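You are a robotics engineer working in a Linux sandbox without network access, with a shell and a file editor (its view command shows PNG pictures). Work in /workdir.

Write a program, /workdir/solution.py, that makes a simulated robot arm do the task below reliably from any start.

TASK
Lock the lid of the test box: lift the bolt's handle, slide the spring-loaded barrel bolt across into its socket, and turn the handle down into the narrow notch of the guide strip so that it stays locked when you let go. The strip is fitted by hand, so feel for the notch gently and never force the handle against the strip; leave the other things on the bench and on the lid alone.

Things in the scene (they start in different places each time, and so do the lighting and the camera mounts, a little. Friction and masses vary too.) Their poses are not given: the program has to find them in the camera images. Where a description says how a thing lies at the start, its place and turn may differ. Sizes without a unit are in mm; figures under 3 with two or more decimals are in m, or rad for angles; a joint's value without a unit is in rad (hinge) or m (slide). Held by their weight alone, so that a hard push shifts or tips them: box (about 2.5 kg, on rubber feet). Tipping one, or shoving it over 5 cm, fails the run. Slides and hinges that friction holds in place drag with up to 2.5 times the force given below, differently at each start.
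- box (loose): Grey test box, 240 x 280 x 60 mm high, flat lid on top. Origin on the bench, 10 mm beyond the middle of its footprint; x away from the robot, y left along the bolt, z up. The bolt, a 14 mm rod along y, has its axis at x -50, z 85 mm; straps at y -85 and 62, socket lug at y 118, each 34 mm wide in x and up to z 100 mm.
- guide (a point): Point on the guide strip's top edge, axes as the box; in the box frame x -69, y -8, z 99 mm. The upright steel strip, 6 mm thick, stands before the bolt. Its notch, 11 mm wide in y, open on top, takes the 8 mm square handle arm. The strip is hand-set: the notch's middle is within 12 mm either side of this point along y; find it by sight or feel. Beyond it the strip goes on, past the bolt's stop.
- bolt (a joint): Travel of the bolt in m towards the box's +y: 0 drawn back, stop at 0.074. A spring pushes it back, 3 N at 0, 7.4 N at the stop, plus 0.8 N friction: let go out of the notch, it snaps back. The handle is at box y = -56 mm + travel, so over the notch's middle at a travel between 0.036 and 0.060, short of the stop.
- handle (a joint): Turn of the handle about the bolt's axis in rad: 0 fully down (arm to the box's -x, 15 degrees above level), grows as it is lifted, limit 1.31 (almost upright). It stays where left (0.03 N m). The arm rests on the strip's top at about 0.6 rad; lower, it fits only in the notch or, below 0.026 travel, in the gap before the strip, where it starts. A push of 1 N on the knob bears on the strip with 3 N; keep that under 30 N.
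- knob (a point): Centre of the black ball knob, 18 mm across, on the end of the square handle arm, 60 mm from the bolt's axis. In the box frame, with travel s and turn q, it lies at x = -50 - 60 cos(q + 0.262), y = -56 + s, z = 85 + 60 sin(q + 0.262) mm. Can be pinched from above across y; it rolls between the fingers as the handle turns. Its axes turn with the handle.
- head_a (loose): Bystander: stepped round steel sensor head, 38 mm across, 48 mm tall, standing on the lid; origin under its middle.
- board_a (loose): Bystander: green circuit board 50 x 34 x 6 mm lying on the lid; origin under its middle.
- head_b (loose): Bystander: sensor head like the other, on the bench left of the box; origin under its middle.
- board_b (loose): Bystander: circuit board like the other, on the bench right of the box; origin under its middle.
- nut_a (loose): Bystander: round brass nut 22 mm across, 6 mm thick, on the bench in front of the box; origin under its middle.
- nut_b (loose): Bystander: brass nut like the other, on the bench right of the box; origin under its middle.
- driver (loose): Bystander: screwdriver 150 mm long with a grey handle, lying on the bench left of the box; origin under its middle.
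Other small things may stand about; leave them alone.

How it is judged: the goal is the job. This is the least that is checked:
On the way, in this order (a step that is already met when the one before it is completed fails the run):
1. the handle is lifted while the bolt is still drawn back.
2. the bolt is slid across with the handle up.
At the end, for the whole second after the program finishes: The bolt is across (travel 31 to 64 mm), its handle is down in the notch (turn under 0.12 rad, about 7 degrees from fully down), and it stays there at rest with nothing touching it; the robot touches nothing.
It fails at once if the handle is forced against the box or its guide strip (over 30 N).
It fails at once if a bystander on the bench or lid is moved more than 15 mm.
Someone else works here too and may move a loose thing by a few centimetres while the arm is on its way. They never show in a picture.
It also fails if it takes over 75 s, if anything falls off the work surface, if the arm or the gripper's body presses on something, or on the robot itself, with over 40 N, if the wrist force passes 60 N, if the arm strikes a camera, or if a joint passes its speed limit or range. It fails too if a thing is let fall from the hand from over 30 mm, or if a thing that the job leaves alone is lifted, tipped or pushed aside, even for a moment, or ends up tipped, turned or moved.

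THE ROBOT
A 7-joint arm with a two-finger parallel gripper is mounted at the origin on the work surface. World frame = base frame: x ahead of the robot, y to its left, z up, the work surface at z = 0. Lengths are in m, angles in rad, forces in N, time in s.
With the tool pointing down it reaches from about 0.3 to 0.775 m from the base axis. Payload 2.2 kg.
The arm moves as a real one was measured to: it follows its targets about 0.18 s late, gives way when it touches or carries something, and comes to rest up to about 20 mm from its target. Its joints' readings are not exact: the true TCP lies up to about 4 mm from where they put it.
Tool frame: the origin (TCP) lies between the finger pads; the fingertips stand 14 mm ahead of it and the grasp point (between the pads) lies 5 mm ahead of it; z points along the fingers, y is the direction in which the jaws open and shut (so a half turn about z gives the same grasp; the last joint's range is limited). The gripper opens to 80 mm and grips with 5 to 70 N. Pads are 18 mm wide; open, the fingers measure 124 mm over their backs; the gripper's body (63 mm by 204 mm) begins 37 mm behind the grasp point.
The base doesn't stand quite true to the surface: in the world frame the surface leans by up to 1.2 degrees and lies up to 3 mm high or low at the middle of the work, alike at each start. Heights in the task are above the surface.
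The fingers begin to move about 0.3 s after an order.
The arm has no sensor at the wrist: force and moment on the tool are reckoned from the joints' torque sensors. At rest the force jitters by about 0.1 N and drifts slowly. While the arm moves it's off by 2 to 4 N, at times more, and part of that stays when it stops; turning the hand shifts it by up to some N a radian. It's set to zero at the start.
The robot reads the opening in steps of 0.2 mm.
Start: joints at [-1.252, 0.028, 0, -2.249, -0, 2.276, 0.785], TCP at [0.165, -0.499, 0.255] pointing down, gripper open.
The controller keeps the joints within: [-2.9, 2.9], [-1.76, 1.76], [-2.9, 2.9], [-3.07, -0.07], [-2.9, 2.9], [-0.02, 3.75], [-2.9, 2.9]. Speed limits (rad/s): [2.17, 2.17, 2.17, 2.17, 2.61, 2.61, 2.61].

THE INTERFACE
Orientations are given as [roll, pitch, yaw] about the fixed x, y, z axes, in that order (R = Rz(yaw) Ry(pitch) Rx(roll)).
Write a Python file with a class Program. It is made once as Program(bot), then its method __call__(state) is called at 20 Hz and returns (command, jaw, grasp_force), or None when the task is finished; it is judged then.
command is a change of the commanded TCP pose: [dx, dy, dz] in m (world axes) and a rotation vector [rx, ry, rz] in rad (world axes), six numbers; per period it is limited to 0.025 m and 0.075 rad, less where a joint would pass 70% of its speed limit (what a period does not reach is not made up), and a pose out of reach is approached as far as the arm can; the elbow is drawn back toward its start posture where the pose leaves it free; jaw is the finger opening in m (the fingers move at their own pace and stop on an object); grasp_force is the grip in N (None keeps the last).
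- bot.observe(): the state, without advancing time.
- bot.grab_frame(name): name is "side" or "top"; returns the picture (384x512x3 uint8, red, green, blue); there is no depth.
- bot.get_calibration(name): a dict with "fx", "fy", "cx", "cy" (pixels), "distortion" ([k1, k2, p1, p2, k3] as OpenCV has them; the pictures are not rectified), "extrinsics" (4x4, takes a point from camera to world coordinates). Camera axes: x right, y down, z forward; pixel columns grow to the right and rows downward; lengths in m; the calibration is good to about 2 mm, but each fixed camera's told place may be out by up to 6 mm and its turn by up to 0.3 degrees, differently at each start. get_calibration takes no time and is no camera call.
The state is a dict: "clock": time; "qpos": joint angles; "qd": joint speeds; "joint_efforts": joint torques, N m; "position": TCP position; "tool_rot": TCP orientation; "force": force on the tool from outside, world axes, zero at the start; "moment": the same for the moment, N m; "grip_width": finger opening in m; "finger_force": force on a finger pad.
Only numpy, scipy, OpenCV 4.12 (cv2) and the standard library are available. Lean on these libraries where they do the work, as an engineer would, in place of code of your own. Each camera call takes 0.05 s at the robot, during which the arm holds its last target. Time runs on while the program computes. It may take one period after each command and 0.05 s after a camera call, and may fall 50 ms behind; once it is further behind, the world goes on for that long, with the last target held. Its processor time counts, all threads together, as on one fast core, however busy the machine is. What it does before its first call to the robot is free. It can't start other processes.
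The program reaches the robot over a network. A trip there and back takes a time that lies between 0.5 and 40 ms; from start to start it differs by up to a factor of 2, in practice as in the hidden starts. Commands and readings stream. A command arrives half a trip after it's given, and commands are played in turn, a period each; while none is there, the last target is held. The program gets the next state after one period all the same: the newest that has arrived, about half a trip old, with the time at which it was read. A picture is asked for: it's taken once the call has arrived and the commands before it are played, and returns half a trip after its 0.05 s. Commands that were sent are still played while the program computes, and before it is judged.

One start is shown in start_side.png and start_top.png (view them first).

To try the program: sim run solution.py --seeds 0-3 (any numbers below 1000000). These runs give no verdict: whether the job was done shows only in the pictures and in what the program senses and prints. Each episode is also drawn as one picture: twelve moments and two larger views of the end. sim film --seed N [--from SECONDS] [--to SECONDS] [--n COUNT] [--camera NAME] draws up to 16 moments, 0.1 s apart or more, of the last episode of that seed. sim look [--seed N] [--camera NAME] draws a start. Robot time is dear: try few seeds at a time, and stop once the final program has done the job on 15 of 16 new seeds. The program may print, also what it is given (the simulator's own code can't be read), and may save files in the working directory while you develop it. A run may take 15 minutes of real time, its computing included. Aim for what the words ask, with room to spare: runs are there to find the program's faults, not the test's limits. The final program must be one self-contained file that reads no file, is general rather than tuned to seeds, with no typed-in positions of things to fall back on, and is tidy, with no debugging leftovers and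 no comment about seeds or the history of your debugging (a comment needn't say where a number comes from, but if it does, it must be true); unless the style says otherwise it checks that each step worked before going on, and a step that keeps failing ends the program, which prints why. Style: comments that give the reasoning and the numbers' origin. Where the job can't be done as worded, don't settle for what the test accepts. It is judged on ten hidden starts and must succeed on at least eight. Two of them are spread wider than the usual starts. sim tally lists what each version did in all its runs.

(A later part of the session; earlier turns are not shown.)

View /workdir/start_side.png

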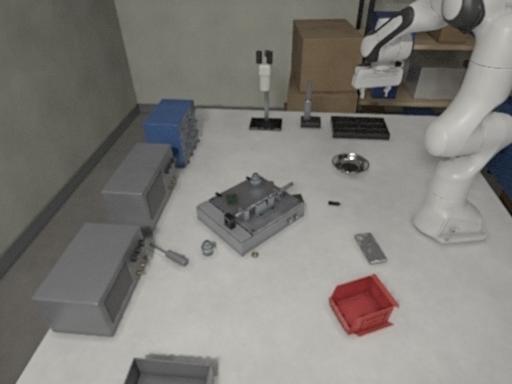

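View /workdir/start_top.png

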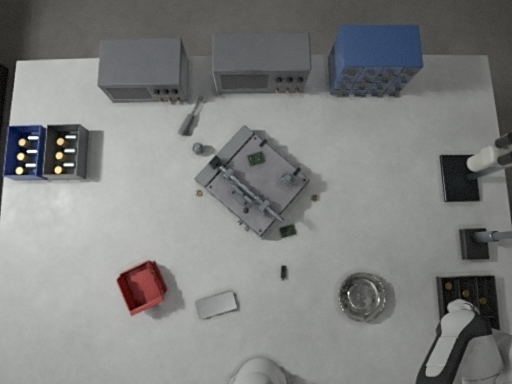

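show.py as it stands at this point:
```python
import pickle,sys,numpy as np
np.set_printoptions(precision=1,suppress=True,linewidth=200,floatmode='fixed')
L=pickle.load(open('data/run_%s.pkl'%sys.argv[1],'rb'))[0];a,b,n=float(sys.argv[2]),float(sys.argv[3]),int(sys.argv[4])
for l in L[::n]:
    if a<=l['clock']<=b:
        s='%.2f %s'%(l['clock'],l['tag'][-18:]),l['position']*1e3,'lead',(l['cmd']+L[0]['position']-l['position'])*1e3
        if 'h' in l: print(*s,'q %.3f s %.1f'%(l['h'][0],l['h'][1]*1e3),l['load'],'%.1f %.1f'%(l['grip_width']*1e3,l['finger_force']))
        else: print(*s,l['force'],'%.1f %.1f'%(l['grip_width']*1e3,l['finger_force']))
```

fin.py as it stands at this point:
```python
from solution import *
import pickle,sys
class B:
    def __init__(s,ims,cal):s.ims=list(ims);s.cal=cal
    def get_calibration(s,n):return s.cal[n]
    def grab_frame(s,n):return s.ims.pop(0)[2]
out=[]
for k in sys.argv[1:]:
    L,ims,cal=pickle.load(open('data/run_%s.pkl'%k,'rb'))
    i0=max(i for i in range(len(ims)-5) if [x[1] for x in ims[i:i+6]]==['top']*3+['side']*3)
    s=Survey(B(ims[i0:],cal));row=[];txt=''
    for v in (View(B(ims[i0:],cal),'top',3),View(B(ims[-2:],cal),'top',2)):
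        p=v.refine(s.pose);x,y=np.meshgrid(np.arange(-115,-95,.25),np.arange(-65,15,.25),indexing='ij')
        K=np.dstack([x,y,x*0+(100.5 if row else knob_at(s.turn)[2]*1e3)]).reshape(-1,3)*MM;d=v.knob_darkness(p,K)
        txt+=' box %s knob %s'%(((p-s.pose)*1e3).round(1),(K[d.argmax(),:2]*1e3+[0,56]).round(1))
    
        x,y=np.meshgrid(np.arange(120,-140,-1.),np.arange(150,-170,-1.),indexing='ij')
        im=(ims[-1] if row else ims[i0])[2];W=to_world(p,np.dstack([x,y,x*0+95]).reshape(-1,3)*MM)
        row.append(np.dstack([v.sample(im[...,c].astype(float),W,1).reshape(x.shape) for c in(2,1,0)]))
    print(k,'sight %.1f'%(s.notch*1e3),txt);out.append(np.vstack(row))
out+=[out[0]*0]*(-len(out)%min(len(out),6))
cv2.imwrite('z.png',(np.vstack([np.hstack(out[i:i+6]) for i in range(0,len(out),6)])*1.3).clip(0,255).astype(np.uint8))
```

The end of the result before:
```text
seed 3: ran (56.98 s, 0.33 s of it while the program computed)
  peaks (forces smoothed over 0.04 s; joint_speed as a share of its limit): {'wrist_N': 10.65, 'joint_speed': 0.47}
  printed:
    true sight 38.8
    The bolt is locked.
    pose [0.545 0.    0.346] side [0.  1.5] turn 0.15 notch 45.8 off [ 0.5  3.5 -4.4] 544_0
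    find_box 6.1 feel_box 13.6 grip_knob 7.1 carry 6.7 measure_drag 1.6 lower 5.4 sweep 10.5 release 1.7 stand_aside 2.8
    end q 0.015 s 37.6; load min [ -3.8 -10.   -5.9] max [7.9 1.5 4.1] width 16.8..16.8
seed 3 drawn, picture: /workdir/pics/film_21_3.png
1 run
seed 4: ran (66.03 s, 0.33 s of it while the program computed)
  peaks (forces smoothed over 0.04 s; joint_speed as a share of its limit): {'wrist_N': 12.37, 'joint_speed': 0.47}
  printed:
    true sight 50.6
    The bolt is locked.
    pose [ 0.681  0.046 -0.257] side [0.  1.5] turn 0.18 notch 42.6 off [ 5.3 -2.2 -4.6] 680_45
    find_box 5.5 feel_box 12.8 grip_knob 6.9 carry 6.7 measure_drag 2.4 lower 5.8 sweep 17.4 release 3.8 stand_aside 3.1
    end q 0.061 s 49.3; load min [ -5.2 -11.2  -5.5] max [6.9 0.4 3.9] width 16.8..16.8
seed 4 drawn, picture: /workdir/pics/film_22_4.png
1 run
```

```bash
cd /workdir; python3 show.py 544_0 34 52 6 | cut -c1-150; python3 show.py 680_45 33 62 6; python3 fin.py 544_0 680_45
```

```text
34.27 andle/measure_drag [480.1 -29.0 142.1] lead [-13.7  10.6   2.4] q 0.932 s 47.0 [ 3.0 -6.8 -1.3] 16.8 15.0
34.57 andle/measure_drag [477.9 -29.4 141.0] lead [-14.0   8.7   1.8] q 0.892 s 47.3 [ 3.7 -5.9 -1.8] 16.8 15.0
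34.87 andle/measure_drag [475.4 -30.3 139.6] lead [-13.8   7.4   1.0] q 0.843 s 47.3 [ 4.2 -5.1 -2.1] 16.8 15.0
35.17 seat_handle/lower [472.5 -31.4 137.6] lead [-13.2   6.3   0.7] q 0.783 s 47.3 [ 3.5 -4.8 -1.9] 16.8 15.0
35.47 seat_handle/lower [469.9 -32.9 135.6] lead [-13.0   6.1   0.6] q 0.725 s 46.7 [ 3.4 -4.5 -1.1] 16.8 15.0
35.77 seat_handle/lower [468.0 -33.9 133.9] lead [-13.5   5.5   0.2] q 0.681 s 46.5 [ 4.4 -4.8 -1.0] 16.8 15.0
36.07 seat_handle/lower [467.4 -34.1 133.4] lead [-14.3   4.7  -0.6] q 0.667 s 46.5 [ 5.4 -4.6 -1.1] 16.8 15.0
36.37 seat_handle/lower [467.0 -34.3 133.1] lead [-15.1   3.8  -1.4] q 0.658 s 46.4 [ 5.6 -4.1 -1.0] 16.8 15.0
36.67 seat_handle/lower [466.7 -34.5 132.8] lead [-15.6   3.2  -2.0] q 0.650 s 46.3 [ 6.3 -3.6 -1.0] 16.8 15.0
36.97 seat_handle/lower [466.5 -34.6 132.6] lead [-15.9   2.6  -2.3] q 0.645 s 46.3 [ 6.7 -3.5 -0.9] 16.8 15.0
37.27 seat_handle/sweep [466.3 -34.6 132.5] lead [-16.6   3.9  -2.5] q 0.642 s 46.3 [ 7.3 -3.3 -1.0] 16.8 15.0
37.57 seat_handle/sweep [466.2 -34.6 132.4] lead [-16.8   5.3  -2.3] q 0.640 s 46.4 [ 7.6 -3.5 -1.2] 16.8 15.0
37.87 seat_handle/sweep [466.2 -34.6 132.4] lead [-16.7   6.6  -2.3] q 0.640 s 46.4 [ 7.6 -3.6 -1.5] 16.8 15.0
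38.17 seat_handle/sweep [466.2 -34.6 132.4] lead [-16.8   7.8  -2.4] q 0.640 s 46.4 [ 7.4 -4.1 -1.4] 16.8 15.0
38.47 seat_handle/sweep [466.2 -34.5 132.4] lead [-17.2   8.9  -2.6] q 0.640 s 46.5 [ 7.2 -4.9 -1.3] 16.8 15.0
38.77 seat_handle/sweep [466.2 -34.5 132.4] lead [-17.6  10.1  -2.8] q 0.640 s 46.5 [ 7.3 -5.7 -1.2] 16.8 15.0
39.07 seat_handle/sweep [466.1 -34.4 132.3] lead [-18.0  11.1  -2.9] q 0.638 s 46.7 [ 7.1 -6.4 -1.2] 16.8 15.0
39.37 seat_handle/sweep [466.0 -34.3 132.3] lead [-18.5  12.2  -3.0] q 0.638 s 46.8 [ 7.4 -7.1 -1.1] 16.8 15.0
39.67 seat_handle/sweep [466.0 -34.2 132.3] lead [-18.8  13.4  -3.0] q 0.638 s 46.9 [ 7.4 -7.7 -1.0] 16.8 15.0
39.97 seat_handle/sweep [466.0 -34.1 132.3] lead [-19.2  14.5  -3.0] q 0.638 s 47.0 [ 7.3 -8.4 -0.9] 16.8 15.0
40.27 seat_handle/sweep [465.8 -33.6 132.3] lead [-19.7  15.1  -3.2] q 0.638 s 47.5 [ 7.0 -8.9 -0.9] 16.8 15.0
40.57 seat_handle/sweep [465.5 -32.9 132.3] lead [-20.4  15.4  -3.7] q 0.638 s 48.3 [ 6.6 -9.6 -0.9] 16.8 15.0
40.87 seat_handle/sweep [465.2 -32.1 132.3] lead [-21.2  15.6  -4.2] q 0.638 s 49.1 [ 6.5 -9.7 -0.5] 16.8 15.0
41.17 seat_handle/sweep [464.9 -31.2 132.3] lead [-21.2  13.6  -4.7] q 0.638 s 50.1 [ 6.8 -9.9 -0.4] 16.8 15.0
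41.47 seat_handle/sweep [464.8 -31.0 132.3] lead [-21.3  12.3  -5.2] q 0.637 s 50.3 [ 6.7 -9.9 -0.5] 16.8 15.0
41.77 seat_handle/sweep [464.7 -31.1 132.2] lead [-21.3  11.2  -5.5] q 0.635 s 50.2 [ 7.0 -9.1 -0.6] 16.8 15.0
42.07 seat_handle/sweep [464.6 -31.2 132.1] lead [-21.0  10.1  -5.6] q 0.633 s 50.1 [ 7.3 -8.6 -0.5] 16.8 15.0
42.37 seat_handle/sweep [464.6 -31.2 132.1] lead [-20.6   8.9  -5.6] q 0.633 s 50.1 [ 7.3 -8.1 -1.0] 16.8 15.0
42.67 seat_handle/sweep [464.6 -31.3 132.1] lead [-20.2   7.7  -5.8] q 0.633 s 50.0 [ 7.3 -7.5 -1.4] 16.8 15.0
42.97 seat_handle/sweep [464.6 -31.3 132.1] lead [-19.5   6.6  -6.1] q 0.633 s 50.0 [ 7.3 -7.0 -1.9] 16.8 15.0
43.27 seat_handle/sweep [464.7 -31.4 132.2] lead [-18.7   5.6  -6.7] q 0.633 s 49.9 [ 7.4 -6.6 -2.2] 16.8 15.0
43.57 seat_handle/sweep [464.7 -31.5 132.2] lead [-17.8   4.5  -7.3] q 0.633 s 49.9 [ 7.3 -6.1 -2.4] 16.8 15.0
43.87 seat_handle/sweep [464.7 -31.5 132.2] lead [-17.0   3.5  -8.1] q 0.633 s 49.8 [ 7.2 -5.6 -2.6] 16.8 15.0
44.17 seat_handle/sweep [464.7 -31.6 132.2] lead [-16.1   2.5  -9.0] q 0.633 s 49.8 [ 7.1 -5.2 -2.8] 16.8 15.0
44.47 seat_handle/sweep [464.7 -31.6 132.2] lead [-15.3   1.5 -10.1] q 0.633 s 49.7 [ 7.1 -4.7 -2.9] 16.8 15.0
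44.77 seat_handle/sweep [464.7 -31.7 132.1] lead [-14.6   0.5 -11.0] q 0.632 s 49.7 [ 7.2 -4.0 -2.2] 16.8 15.0
45.07 seat_handle/sweep [464.7 -31.8 132.1] lead [-13.9  -0.5 -11.4] q 0.631 s 49.6 [ 7.3 -3.3 -1.5] 16.8 15.0
45.37 seat_handle/sweep [464.7 -31.8 132.0] lead [-13.3  -1.6 -11.5] q 0.630 s 49.5 [ 7.4 -2.8 -1.3] 16.8 15.0
45.67 seat_handle/sweep [464.8 -32.3 132.0] lead [-12.8  -2.3 -11.6] q 0.628 s 49.0 [ 7.4 -2.3 -1.6] 16.8 15.0
45.97 seat_handle/sweep [464.9 -32.9 131.9] lead [-12.1  -2.8 -11.8] q 0.627 s 48.5 [ 7.5 -2.3 -1.7] 16.8 15.0
46.27 seat_handle/sweep [464.9 -33.1 131.9] lead [-11.4  -3.7 -11.9] q 0.626 s 48.2 [ 7.4 -2.1 -1.7] 16.8 15.0
46.57 seat_handle/sweep [465.0 -33.9 131.7] lead [-10.6  -3.9 -12.0] q 0.622 s 47.4 [ 7.6 -2.0 -1.8] 16.8 15.0
46.87 seat_handle/sweep [465.1 -34.2 131.6] lead [ -9.7  -4.6 -12.0] q 0.620 s 47.1 [ 7.7 -1.8 -1.8] 16.8 15.0
47.17 seat_handle/sweep [464.9 -35.6 131.2] lead [ -8.4  -4.3 -11.7] q 0.608 s 45.9 [ 7.6 -1.8 -2.1] 16.8 15.0
47.47 seat_handle/sweep [465.1 -36.1 131.2] lead [ -7.6  -4.7 -11.9] q 0.608 s 45.4 [ 7.4 -1.8 -1.8] 16.8 15.0
47.77 seat_handle/lower [465.1 -38.0 130.6] lead [ -7.2  -4.0 -11.7] q 0.593 s 43.6 [ 7.1 -1.9 -1.1] 16.8 15.0
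48.07 seat_handle/lower [464.7 -39.7 129.6] lead [ -7.1  -2.3 -11.2] q 0.570 s 42.1 [ 6.0 -2.4 -1.3] 16.8 15.0
48.37 seat_handle/lower [461.0 -45.9 123.1] lead [-7.0  7.3 -7.2] q 0.429 s 37.5 [ 2.7 -3.9  0.2] 16.8 15.0
48.67 seat_handle/lower [460.0 -45.9 122.0] lead [-8.1  6.5 -8.9] q 0.404 s 37.9 [ 3.5 -5.2 -0.5] 16.8 15.0
48.97 seat_handle/lower [458.0 -46.3 119.0] lead [-8.1  5.9 -8.8] q 0.345 s 38.2 [ 3.5 -5.1 -0.3] 16.8 15.0
49.27 seat_handle/lower [456.1 -46.8 115.9] lead [-7.9  5.4 -8.7] q 0.283 s 38.4 [ 3.3 -5.6 -1.1] 16.8 15.0
49.57 seat_handle/lower [454.5 -47.4 112.6] lead [-7.7  5.0 -8.5] q 0.222 s 38.4 [ 3.9 -5.6 -0.9] 16.8 15.0
49.87 seat_handle/lower [453.1 -47.8 109.4] lead [-7.4  4.4 -8.5] q 0.163 s 38.4 [ 3.8 -5.5 -1.2] 16.8 15.0
50.17 seat_handle/lower [451.9 -48.3 106.2] lead [-7.1  3.8 -8.6] q 0.104 s 38.4 [ 3.4 -5.3 -1.3] 16.8 15.0
50.47 seat_handle/lower [450.9 -49.0 102.7] lead [-6.9  3.7 -8.6] q 0.044 s 38.1 [ 3.0 -4.9 -1.4] 16.8 15.0
50.77 seat_handle/lower [450.6 -49.4 101.1] lead [-7.1  3.8 -9.6] q 0.016 s 37.8 [ 6.5 -3.9  0.8] 16.8 15.0
51.07 release [450.6 -49.4 101.0] lead [-7.1  3.2 -9.4] q 0.015 s 37.8 [ 7.6 -3.5  1.6] 16.8 15.0
51.37 release [450.6 -49.4 101.0] lead [-5.9  1.2 -6.7] q 0.014 s 37.7 [ 7.8 -3.0  1.3] 16.8 15.0
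51.67 release [450.6 -49.5 101.0] lead [-4.4 -0.8 -4.2] q 0.014 s 37.7 [ 7.5 -2.0  0.5] 16.8 15.0
51.97 release [450.6 -49.6 101.1] lead [-3.1 -2.8 -2.2] q 0.015 s 37.6 [ 6.9 -1.2 -0.5] 16.8 15.0
33.07 andle/measure_drag [615.6  48.2 145.2] lead [-0.4 15.6 -2.3] q 0.989 s 43.8 [-1.0 -8.9 -0.3] 16.8 15.0
33.37 andle/measure_drag [615.0  48.9 144.7] lead [-3.7 14.4 -2.5] q 0.975 s 44.4 [-1.0 -8.8  3.4] 16.8 15.0
33.67 andle/measure_drag [612.4  49.6 143.5] lead [-5.3 13.1 -1.1] q 0.929 s 44.5 [ 0.2 -7.4  3.0] 16.8 15.0
33.97 andle/measure_drag [609.0  50.4 141.7] lead [-5.7 11.8 -0.1] q 0.867 s 44.3 [ 1.7 -6.4  1.9] 16.8 15.0
34.27 andle/measure_drag [606.0  50.3 140.0] lead [-6.1 12.1  0.2] q 0.813 s 43.4 [ 2.5 -5.6  1.2] 16.8 15.0
34.57 seat_handle/lower [603.3  50.2 138.2] lead [-6.1 12.7  0.4] q 0.763 s 42.7 [ 2.3 -5.2  0.8] 16.8 15.0
34.87 seat_handle/lower [601.0  50.8 136.4] lead [-6.4 12.8  0.5] q 0.716 s 42.7 [ 2.4 -5.6  0.3] 16.8 15.0
35.17 seat_handle/lower [600.2  51.0 135.8] lead [-7.7 13.0 -0.3] q 0.699 s 42.7 [ 3.5 -5.6 -0.1] 16.8 15.0
35.47 seat_handle/lower [599.8  51.2 135.5] lead [-8.6 13.1 -1.0] q 0.690 s 42.7 [ 4.2 -5.8 -0.3] 16.8 15.0
35.77 seat_handle/lower [599.5  51.2 135.2] lead [-9.5 13.2 -1.6] q 0.684 s 42.7 [ 4.4 -5.8 -0.3] 16.8 15.0
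36.07 seat_handle/lower [599.2  51.3 135.1] lead [-10.2  13.3  -2.1] q 0.679 s 42.7 [ 4.8 -5.5 -0.2] 16.8 15.0
36.37 seat_handle/sweep [599.1  51.4 134.9] lead [-10.2  14.8  -2.4] q 0.675 s 42.8 [ 5.2 -5.8 -0.4] 16.8 15.0
36.67 seat_handle/sweep [599.0  51.5 134.8] lead [-10.0  16.1  -2.5] q 0.673 s 42.9 [ 5.5 -6.4 -0.4] 16.8 15.0
36.97 seat_handle/sweep [598.9  51.6 134.8] lead [-9.8 17.5 -2.6] q 0.672 s 42.9 [ 5.7 -7.0 -0.6] 16.8 15.0
37.27 seat_handle/sweep [598.8  51.7 134.6] lead [-9.5 18.7 -2.7] q 0.667 s 43.0 [ 5.4 -7.7 -1.3] 16.8 15.0
37.57 seat_handle/sweep [598.8  51.8 134.6] lead [-9.2 19.8 -3.1] q 0.667 s 43.1 [ 5.6 -8.1 -1.7] 16.8 15.0
37.87 seat_handle/sweep [598.8  51.9 134.6] lead [-8.7 21.0 -3.7] q 0.666 s 43.2 [ 5.6 -8.7 -2.1] 16.8 15.0
38.17 seat_handle/sweep [598.7  52.1 134.6] lead [-8.1 21.9 -4.5] q 0.665 s 43.4 [ 5.6 -9.3 -2.5] 16.8 15.0
38.47 seat_handle/sweep [598.7  52.4 134.6] lead [-7.3 22.8 -5.3] q 0.664 s 43.6 [ 5.8 -9.9 -2.8] 16.8 15.0
38.77 seat_handle/sweep [598.8  53.2 134.5] lead [-6.3 23.0 -6.6] q 0.662 s 44.5 [ 5.6 -9.8 -4.1] 16.8 15.0
39.07 seat_handle/sweep [598.7  54.2 134.1] lead [-5.5 23.1 -8.1] q 0.654 s 45.4 [  4.9 -10.0  -3.5] 16.8 15.0
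39.37 seat_handle/sweep [598.6  55.3 133.7] lead [-4.7 23.2 -8.8] q 0.644 s 46.4 [  5.3 -10.2  -2.2] 16.8 15.0
39.67 seat_handle/lower [598.2  56.4 133.1] lead [-5.4 19.7 -9.1] q 0.630 s 47.4 [ 4.7 -9.4 -1.5] 16.8 15.0
39.97 seat_handle/lower [597.9  56.4 132.8] lead [-6.3 17.6 -9.5] q 0.623 s 47.3 [ 5.0 -8.4 -0.7] 16.8 15.0
40.27 seat_handle/lower [597.6  56.4 132.4] lead [-7.1 15.6 -9.6] q 0.615 s 47.3 [ 5.4 -7.7  1.1] 16.8 15.0
40.57 seat_handle/sweep [597.4  56.4 132.2] lead [-7.9 14.2 -9.1] q 0.611 s 47.2 [ 5.7 -7.4  2.5] 16.8 15.0
40.87 seat_handle/sweep [597.3  56.4 132.1] lead [-8.8 13.1 -8.0] q 0.608 s 47.2 [ 6.1 -7.1  3.2] 16.8 15.0
41.17 seat_handle/sweep [597.2  56.4 132.1] lead [-9.6 12.0 -7.0] q 0.608 s 47.1 [ 6.1 -6.8  2.5] 16.8 15.0
41.47 seat_handle/sweep [597.2  56.3 132.1] lead [-10.2  11.0  -6.5] q 0.608 s 47.0 [ 6.0 -6.2  1.5] 16.8 15.0
41.77 seat_handle/sweep [597.2  56.2 132.1] lead [-10.4   9.8  -6.4] q 0.608 s 46.9 [ 6.1 -5.8  1.0] 16.8 15.0
42.07 seat_handle/sweep [597.1  56.1 132.1] lead [-10.6   8.6  -6.2] q 0.608 s 46.9 [ 6.1 -5.3  0.9] 16.8 15.0
42.37 seat_handle/sweep [597.1  56.1 132.1] lead [-10.8   7.5  -6.2] q 0.608 s 46.8 [ 6.1 -4.8  1.0] 16.8 15.0
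42.67 seat_handle/sweep [597.1  56.0 132.1] lead [-11.0   6.3  -6.1] q 0.608 s 46.7 [ 6.1 -4.3  0.9] 16.8 15.0
42.97 seat_handle/sweep [597.1  55.9 132.1] lead [-11.1   5.1  -5.9] q 0.608 s 46.6 [ 6.2 -3.7  0.7] 16.8 15.0
43.27 seat_handle/sweep [597.1  55.8 132.1] lead [-11.3   3.8  -5.8] q 0.608 s 46.5 [ 6.0 -3.2  0.5] 16.8 15.0
43.57 seat_handle/sweep [597.0  55.3 132.1] lead [-11.4   3.1  -5.8] q 0.609 s 46.0 [ 6.0 -2.8  0.4] 16.8 15.0
43.87 seat_handle/sweep [596.9  55.2 132.2] lead [-11.6   2.0  -5.6] q 0.609 s 45.9 [ 6.1 -2.1  0.3] 16.8 15.0
44.17 seat_handle/sweep [596.9  54.6 132.3] lead [-11.7   1.2  -5.6] q 0.611 s 45.3 [ 6.1 -1.4 -0.2] 16.8 15.0
44.47 seat_handle/sweep [596.9  53.2 132.6] lead [-12.1   1.4  -6.0] q 0.620 s 44.0 [ 5.5 -0.7  0.1] 16.8 15.0
44.77 seat_handle/sweep [596.8  52.7 132.7] lead [-12.6   0.7  -6.3] q 0.621 s 43.5 [ 5.6 -0.1  0.3] 16.8 15.0
45.07 seat_handle/sweep [596.7  51.3 132.9] lead [-13.1   1.0  -6.7] q 0.627 s 42.1 [ 5.3 -0.1  0.4] 16.8 15.0
45.37 seat_handle/sweep [596.7  51.0 133.0] lead [-13.8   0.1  -7.1] q 0.627 s 41.8 [5.3 0.1 0.3] 16.8 15.0
45.67 seat_handle/sweep [596.3  49.5 133.0] lead [-14.0   0.5  -7.3] q 0.629 s 40.2 [ 5.8 -0.0  0.7] 16.8 15.0
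45.97 seat_handle/sweep [596.0  48.4 133.0] lead [-14.0   0.3  -7.3] q 0.628 s 39.0 [6.0 0.2 1.1] 16.8 15.0
46.27 seat_handle/sweep [595.8  47.4 133.0] lead [-13.6   2.8  -7.5] q 0.628 s 38.1 [5.2 0.1 1.0] 16.8 15.0
46.57 seat_handle/sweep [595.8  47.4 133.0] lead [-13.7   4.2  -7.8] q 0.628 s 38.1 [ 5.3 -0.3  1.1] 16.8 15.0
46.87 seat_handle/sweep [595.8  47.4 133.0] lead [-13.9   5.6  -8.1] q 0.628 s 38.1 [ 5.3 -0.3  1.3] 16.8 15.0
47.17 seat_handle/sweep [595.8  47.4 133.0] lead [-14.1   6.8  -8.1] q 0.628 s 38.1 [ 5.4 -0.4  1.5] 16.8 15.0
47.47 seat_handle/sweep [595.8  47.4 133.0] lead [-14.3   8.1  -8.2] q 0.628 s 38.1 [ 5.4 -0.6  1.5] 16.8 15.0
47.77 seat_handle/sweep [595.8  47.5 133.0] lead [-14.4   9.4  -8.2] q 0.628 s 38.2 [ 5.6 -1.2  1.4] 16.8 15.0
48.07 seat_handle/sweep [595.8  47.6 133.0] lead [-14.3  10.6  -8.2] q 0.628 s 38.2 [ 5.8 -1.8  1.2] 16.8 15.0
48.37 seat_handle/sweep [595.8  47.6 133.0] lead [-14.1  11.8  -8.2] q 0.627 s 38.3 [ 5.8 -2.4  0.9] 16.8 15.0
48.67 seat_handle/sweep [595.8  47.7 133.0] lead [-13.7  13.0  -8.2] q 0.627 s 38.4 [ 6.0 -2.9  0.7] 16.8 15.0
48.97 seat_handle/sweep [595.8  47.8 133.0] lead [-13.3  14.2  -8.1] q 0.627 s 38.4 [ 6.1 -3.4  0.4] 16.8 15.0
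49.27 seat_handle/sweep [595.8  47.8 133.0] lead [-12.8  15.3  -8.0] q 0.627 s 38.5 [ 6.2 -3.9  0.2] 16.8 15.0
49.57 seat_handle/sweep [595.8  47.9 133.0] lead [-12.1  16.4  -7.7] q 0.627 s 38.6 [ 6.5 -4.4  0.1] 16.8 15.0
49.87 seat_handle/sweep [595.8  48.0 133.0] lead [-11.3  17.4  -7.3] q 0.627 s 38.6 [ 6.7 -4.9 -0.2] 16.8 15.0
50.17 seat_handle/sweep [595.8  48.0 133.0] lead [-10.5  18.5  -6.8] q 0.627 s 38.7 [ 6.7 -5.4 -0.4] 16.8 15.0
50.47 seat_handle/sweep [595.8  48.1 133.0] lead [-9.5 19.5 -6.3] q 0.627 s 38.7 [ 6.8 -5.9 -0.7] 16.8 15.0
50.77 seat_handle/sweep [595.8  48.1 133.0] lead [-8.6 20.5 -5.8] q 0.626 s 38.8 [ 6.8 -6.2 -1.0] 16.8 15.0
51.07 seat_handle/sweep [595.8  48.2 133.0] lead [-7.5 21.5 -5.4] q 0.627 s 38.9 [ 6.9 -6.7 -1.4] 16.8 15.0
51.37 seat_handle/sweep [595.8  48.3 133.1] lead [-6.4 22.5 -5.2] q 0.627 s 38.9 [ 6.6 -7.1 -1.8] 16.8 15.0
51.67 seat_handle/sweep [595.9  48.3 133.1] lead [-5.4 23.5 -5.4] q 0.628 s 39.0 [ 6.3 -7.6 -2.1] 16.8 15.0
51.97 seat_handle/sweep [595.9  48.4 133.1] lead [-4.4 24.5 -5.9] q 0.628 s 39.1 [ 6.1 -8.1 -2.4] 16.8 15.0
52.27 seat_handle/sweep [595.9  48.5 133.2] lead [-3.5 25.5 -6.6] q 0.628 s 39.1 [ 5.9 -8.6 -2.7] 16.8 15.0
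52.57 seat_handle/sweep [595.9  48.5 133.2] lead [-2.5 26.5 -7.4] q 0.628 s 39.2 [ 5.8 -9.1 -3.0] 16.8 15.0
52.87 seat_handle/sweep [596.0  49.0 133.2] lead [-1.6 27.1 -8.5] q 0.628 s 39.6 [ 5.9 -9.4 -3.1] 16.8 15.0
53.17 seat_handle/sweep [596.4  50.3 133.2] lead [-1.2 26.9 -9.2] q 0.628 s 41.1 [  5.7 -10.2  -2.1] 16.8 15.0
53.47 seat_handle/sweep [596.7  51.5 133.1] lead [-1.0 26.9 -9.5] q 0.628 s 42.3 [  6.2 -10.7  -1.3] 16.8 15.0
53.77 seat_handle/sweep [597.1  52.9 133.1] lead [-0.6 26.7 -9.2] q 0.628 s 43.7 [  6.3 -11.1  -0.6] 16.8 15.0
54.07 seat_handle/sweep [597.4  54.4 133.1] lead [-0.7 26.4 -9.2] q 0.628 s 45.2 [  5.8 -10.8  -0.5] 16.8 15.0
54.37 seat_handle/sweep [597.5  56.3 132.8] lead [-0.7 25.8 -9.0] q 0.619 s 47.1 [  5.3 -10.7  -0.4] 16.8 15.0
54.67 seat_handle/lower [595.0  63.0 128.0] lead [ 0.8 20.2 -5.5] q 0.516 s 52.9 [ 1.8 -8.9  1.3] 16.8 15.0
54.97 seat_handle/lower [593.0  63.5 125.2] lead [-0.4 20.9 -4.5] q 0.461 s 53.0 [ 2.1 -8.2  3.4] 16.8 15.0
55.27 seat_handle/lower [591.4  63.9 123.0] lead [-1.2 21.3 -4.3] q 0.414 s 52.9 [ 2.4 -7.5  0.9] 16.8 15.0
55.57 seat_handle/lower [589.6  64.4 120.1] lead [-1.4 21.3 -4.2] q 0.358 s 52.9 [ 2.0 -7.6 -0.5] 16.8 15.0
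55.87 seat_handle/lower [588.0  64.8 117.3] lead [-1.6 21.4 -4.3] q 0.304 s 52.9 [ 2.3 -7.8 -1.2] 16.8 15.0
56.17 seat_handle/lower [586.5  65.2 114.4] lead [-1.3 21.2 -4.0] q 0.249 s 53.0 [ 2.6 -7.9 -1.7] 16.8 15.0
56.47 seat_handle/lower [585.3  65.6 111.7] lead [-1.0 21.1 -4.4] q 0.199 s 53.0 [ 2.3 -8.1 -2.2] 16.8 15.0
56.77 seat_handle/lower [584.1  65.9 108.6] lead [-0.4 20.8 -4.8] q 0.145 s 53.0 [ 2.1 -8.6 -2.7] 16.8 15.0
57.07 seat_handle/lower [583.0  66.2 105.2] lead [ 0.3 20.5 -5.0] q 0.085 s 53.0 [ 2.0 -8.8 -2.5] 16.8 15.0
57.37 seat_handle/lower [582.6  66.4 103.7] lead [ 0.2 20.3 -5.8] q 0.058 s 53.1 [ 4.8 -9.4 -0.1] 16.8 15.0
57.67 release [582.6  66.4 103.6] lead [ 0.1 19.5 -5.6] q 0.057 s 53.1 [ 5.6 -9.4  0.6] 16.8 15.0
57.97 release [582.6  66.4 103.6] lead [ 0.1 17.0 -3.6] q 0.057 s 53.1 [ 5.9 -9.3  0.7] 16.8 15.0
58.27 release [582.6  66.3 103.6] lead [ 0.1 14.6 -1.7] q 0.057 s 53.0 [ 5.8 -8.9  1.2] 16.8 15.0
58.57 release [582.6  66.2 103.6] lead [-0.2 12.3  0.3] q 0.058 s 52.9 [ 5.6 -8.1  1.5] 16.8 15.0
58.87 release [582.7  66.1 103.7] lead [-0.7 10.0  1.9] q 0.059 s 52.8 [ 4.6 -7.2  1.7] 16.8 15.0
59.17 release [582.7  66.0 103.7] lead [-1.3  7.8  2.9] q 0.060 s 52.7 [ 3.8 -6.2  1.4] 16.8 15.0
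59.47 release [582.4  65.0 103.8] lead [-1.5  6.4  3.6] q 0.060 s 51.7 [ 3.3 -5.6  0.8] 16.8 15.0
59.77 release [581.9  63.1 103.8] lead [-1.5  6.0  3.7] q 0.060 s 49.7 [ 2.4 -4.7  0.4] 16.8 15.0
60.07 release [581.9  63.0 103.8] lead [-2.1  3.8  3.7] q 0.061 s 49.6 [ 1.9 -3.3 -0.1] 16.8 15.0
60.37 release [581.8  62.8 103.8] lead [-2.7  1.6  3.7] q 0.061 s 49.4 [ 1.8 -2.3 -0.1] 16.8 15.0
60.67 release [581.8  62.7 103.8] lead [-3.3 -0.6  3.7] q 0.061 s 49.3 [ 1.8 -1.1 -0.0] 16.8 15.0
60.97 release/set_jaw [581.8  62.7 103.8] lead [-3.2 -0.5  3.7] q 0.061 s 49.3 [ 1.6 -0.3 -0.1] 16.8 15.0
61.27 release/set_jaw [580.9  62.5 102.9] lead [-2.4 -0.3  4.6] q 0.043 s 48.9 [-0.5  0.2 -1.7] 36.8 0.0
61.57 stand_aside/move [580.8  62.5 102.8] lead [-2.2 -0.3 18.3] q 0.040 s 48.8 [-0.3  0.1 -1.6] 49.9 0.0
61.87 stand_aside/move [584.4  62.9 117.3] lead [-8.7 -1.1 50.5] q 0.279 s 50.2 [-2.3 -0.8 -3.0] 49.9 0.0
544_0 sight 38.8  box [ 0.  -0.   0.1] knob [-104.5   -0.2] box [ 0.1 -0.1  0.8] knob [-107.8   36.5]
680_45 sight 50.6  box [ 0.  0. -0.] knob [-104.8   -1. ] box [0.1 0.2 0.1] knob [-106.2   48. ]
```

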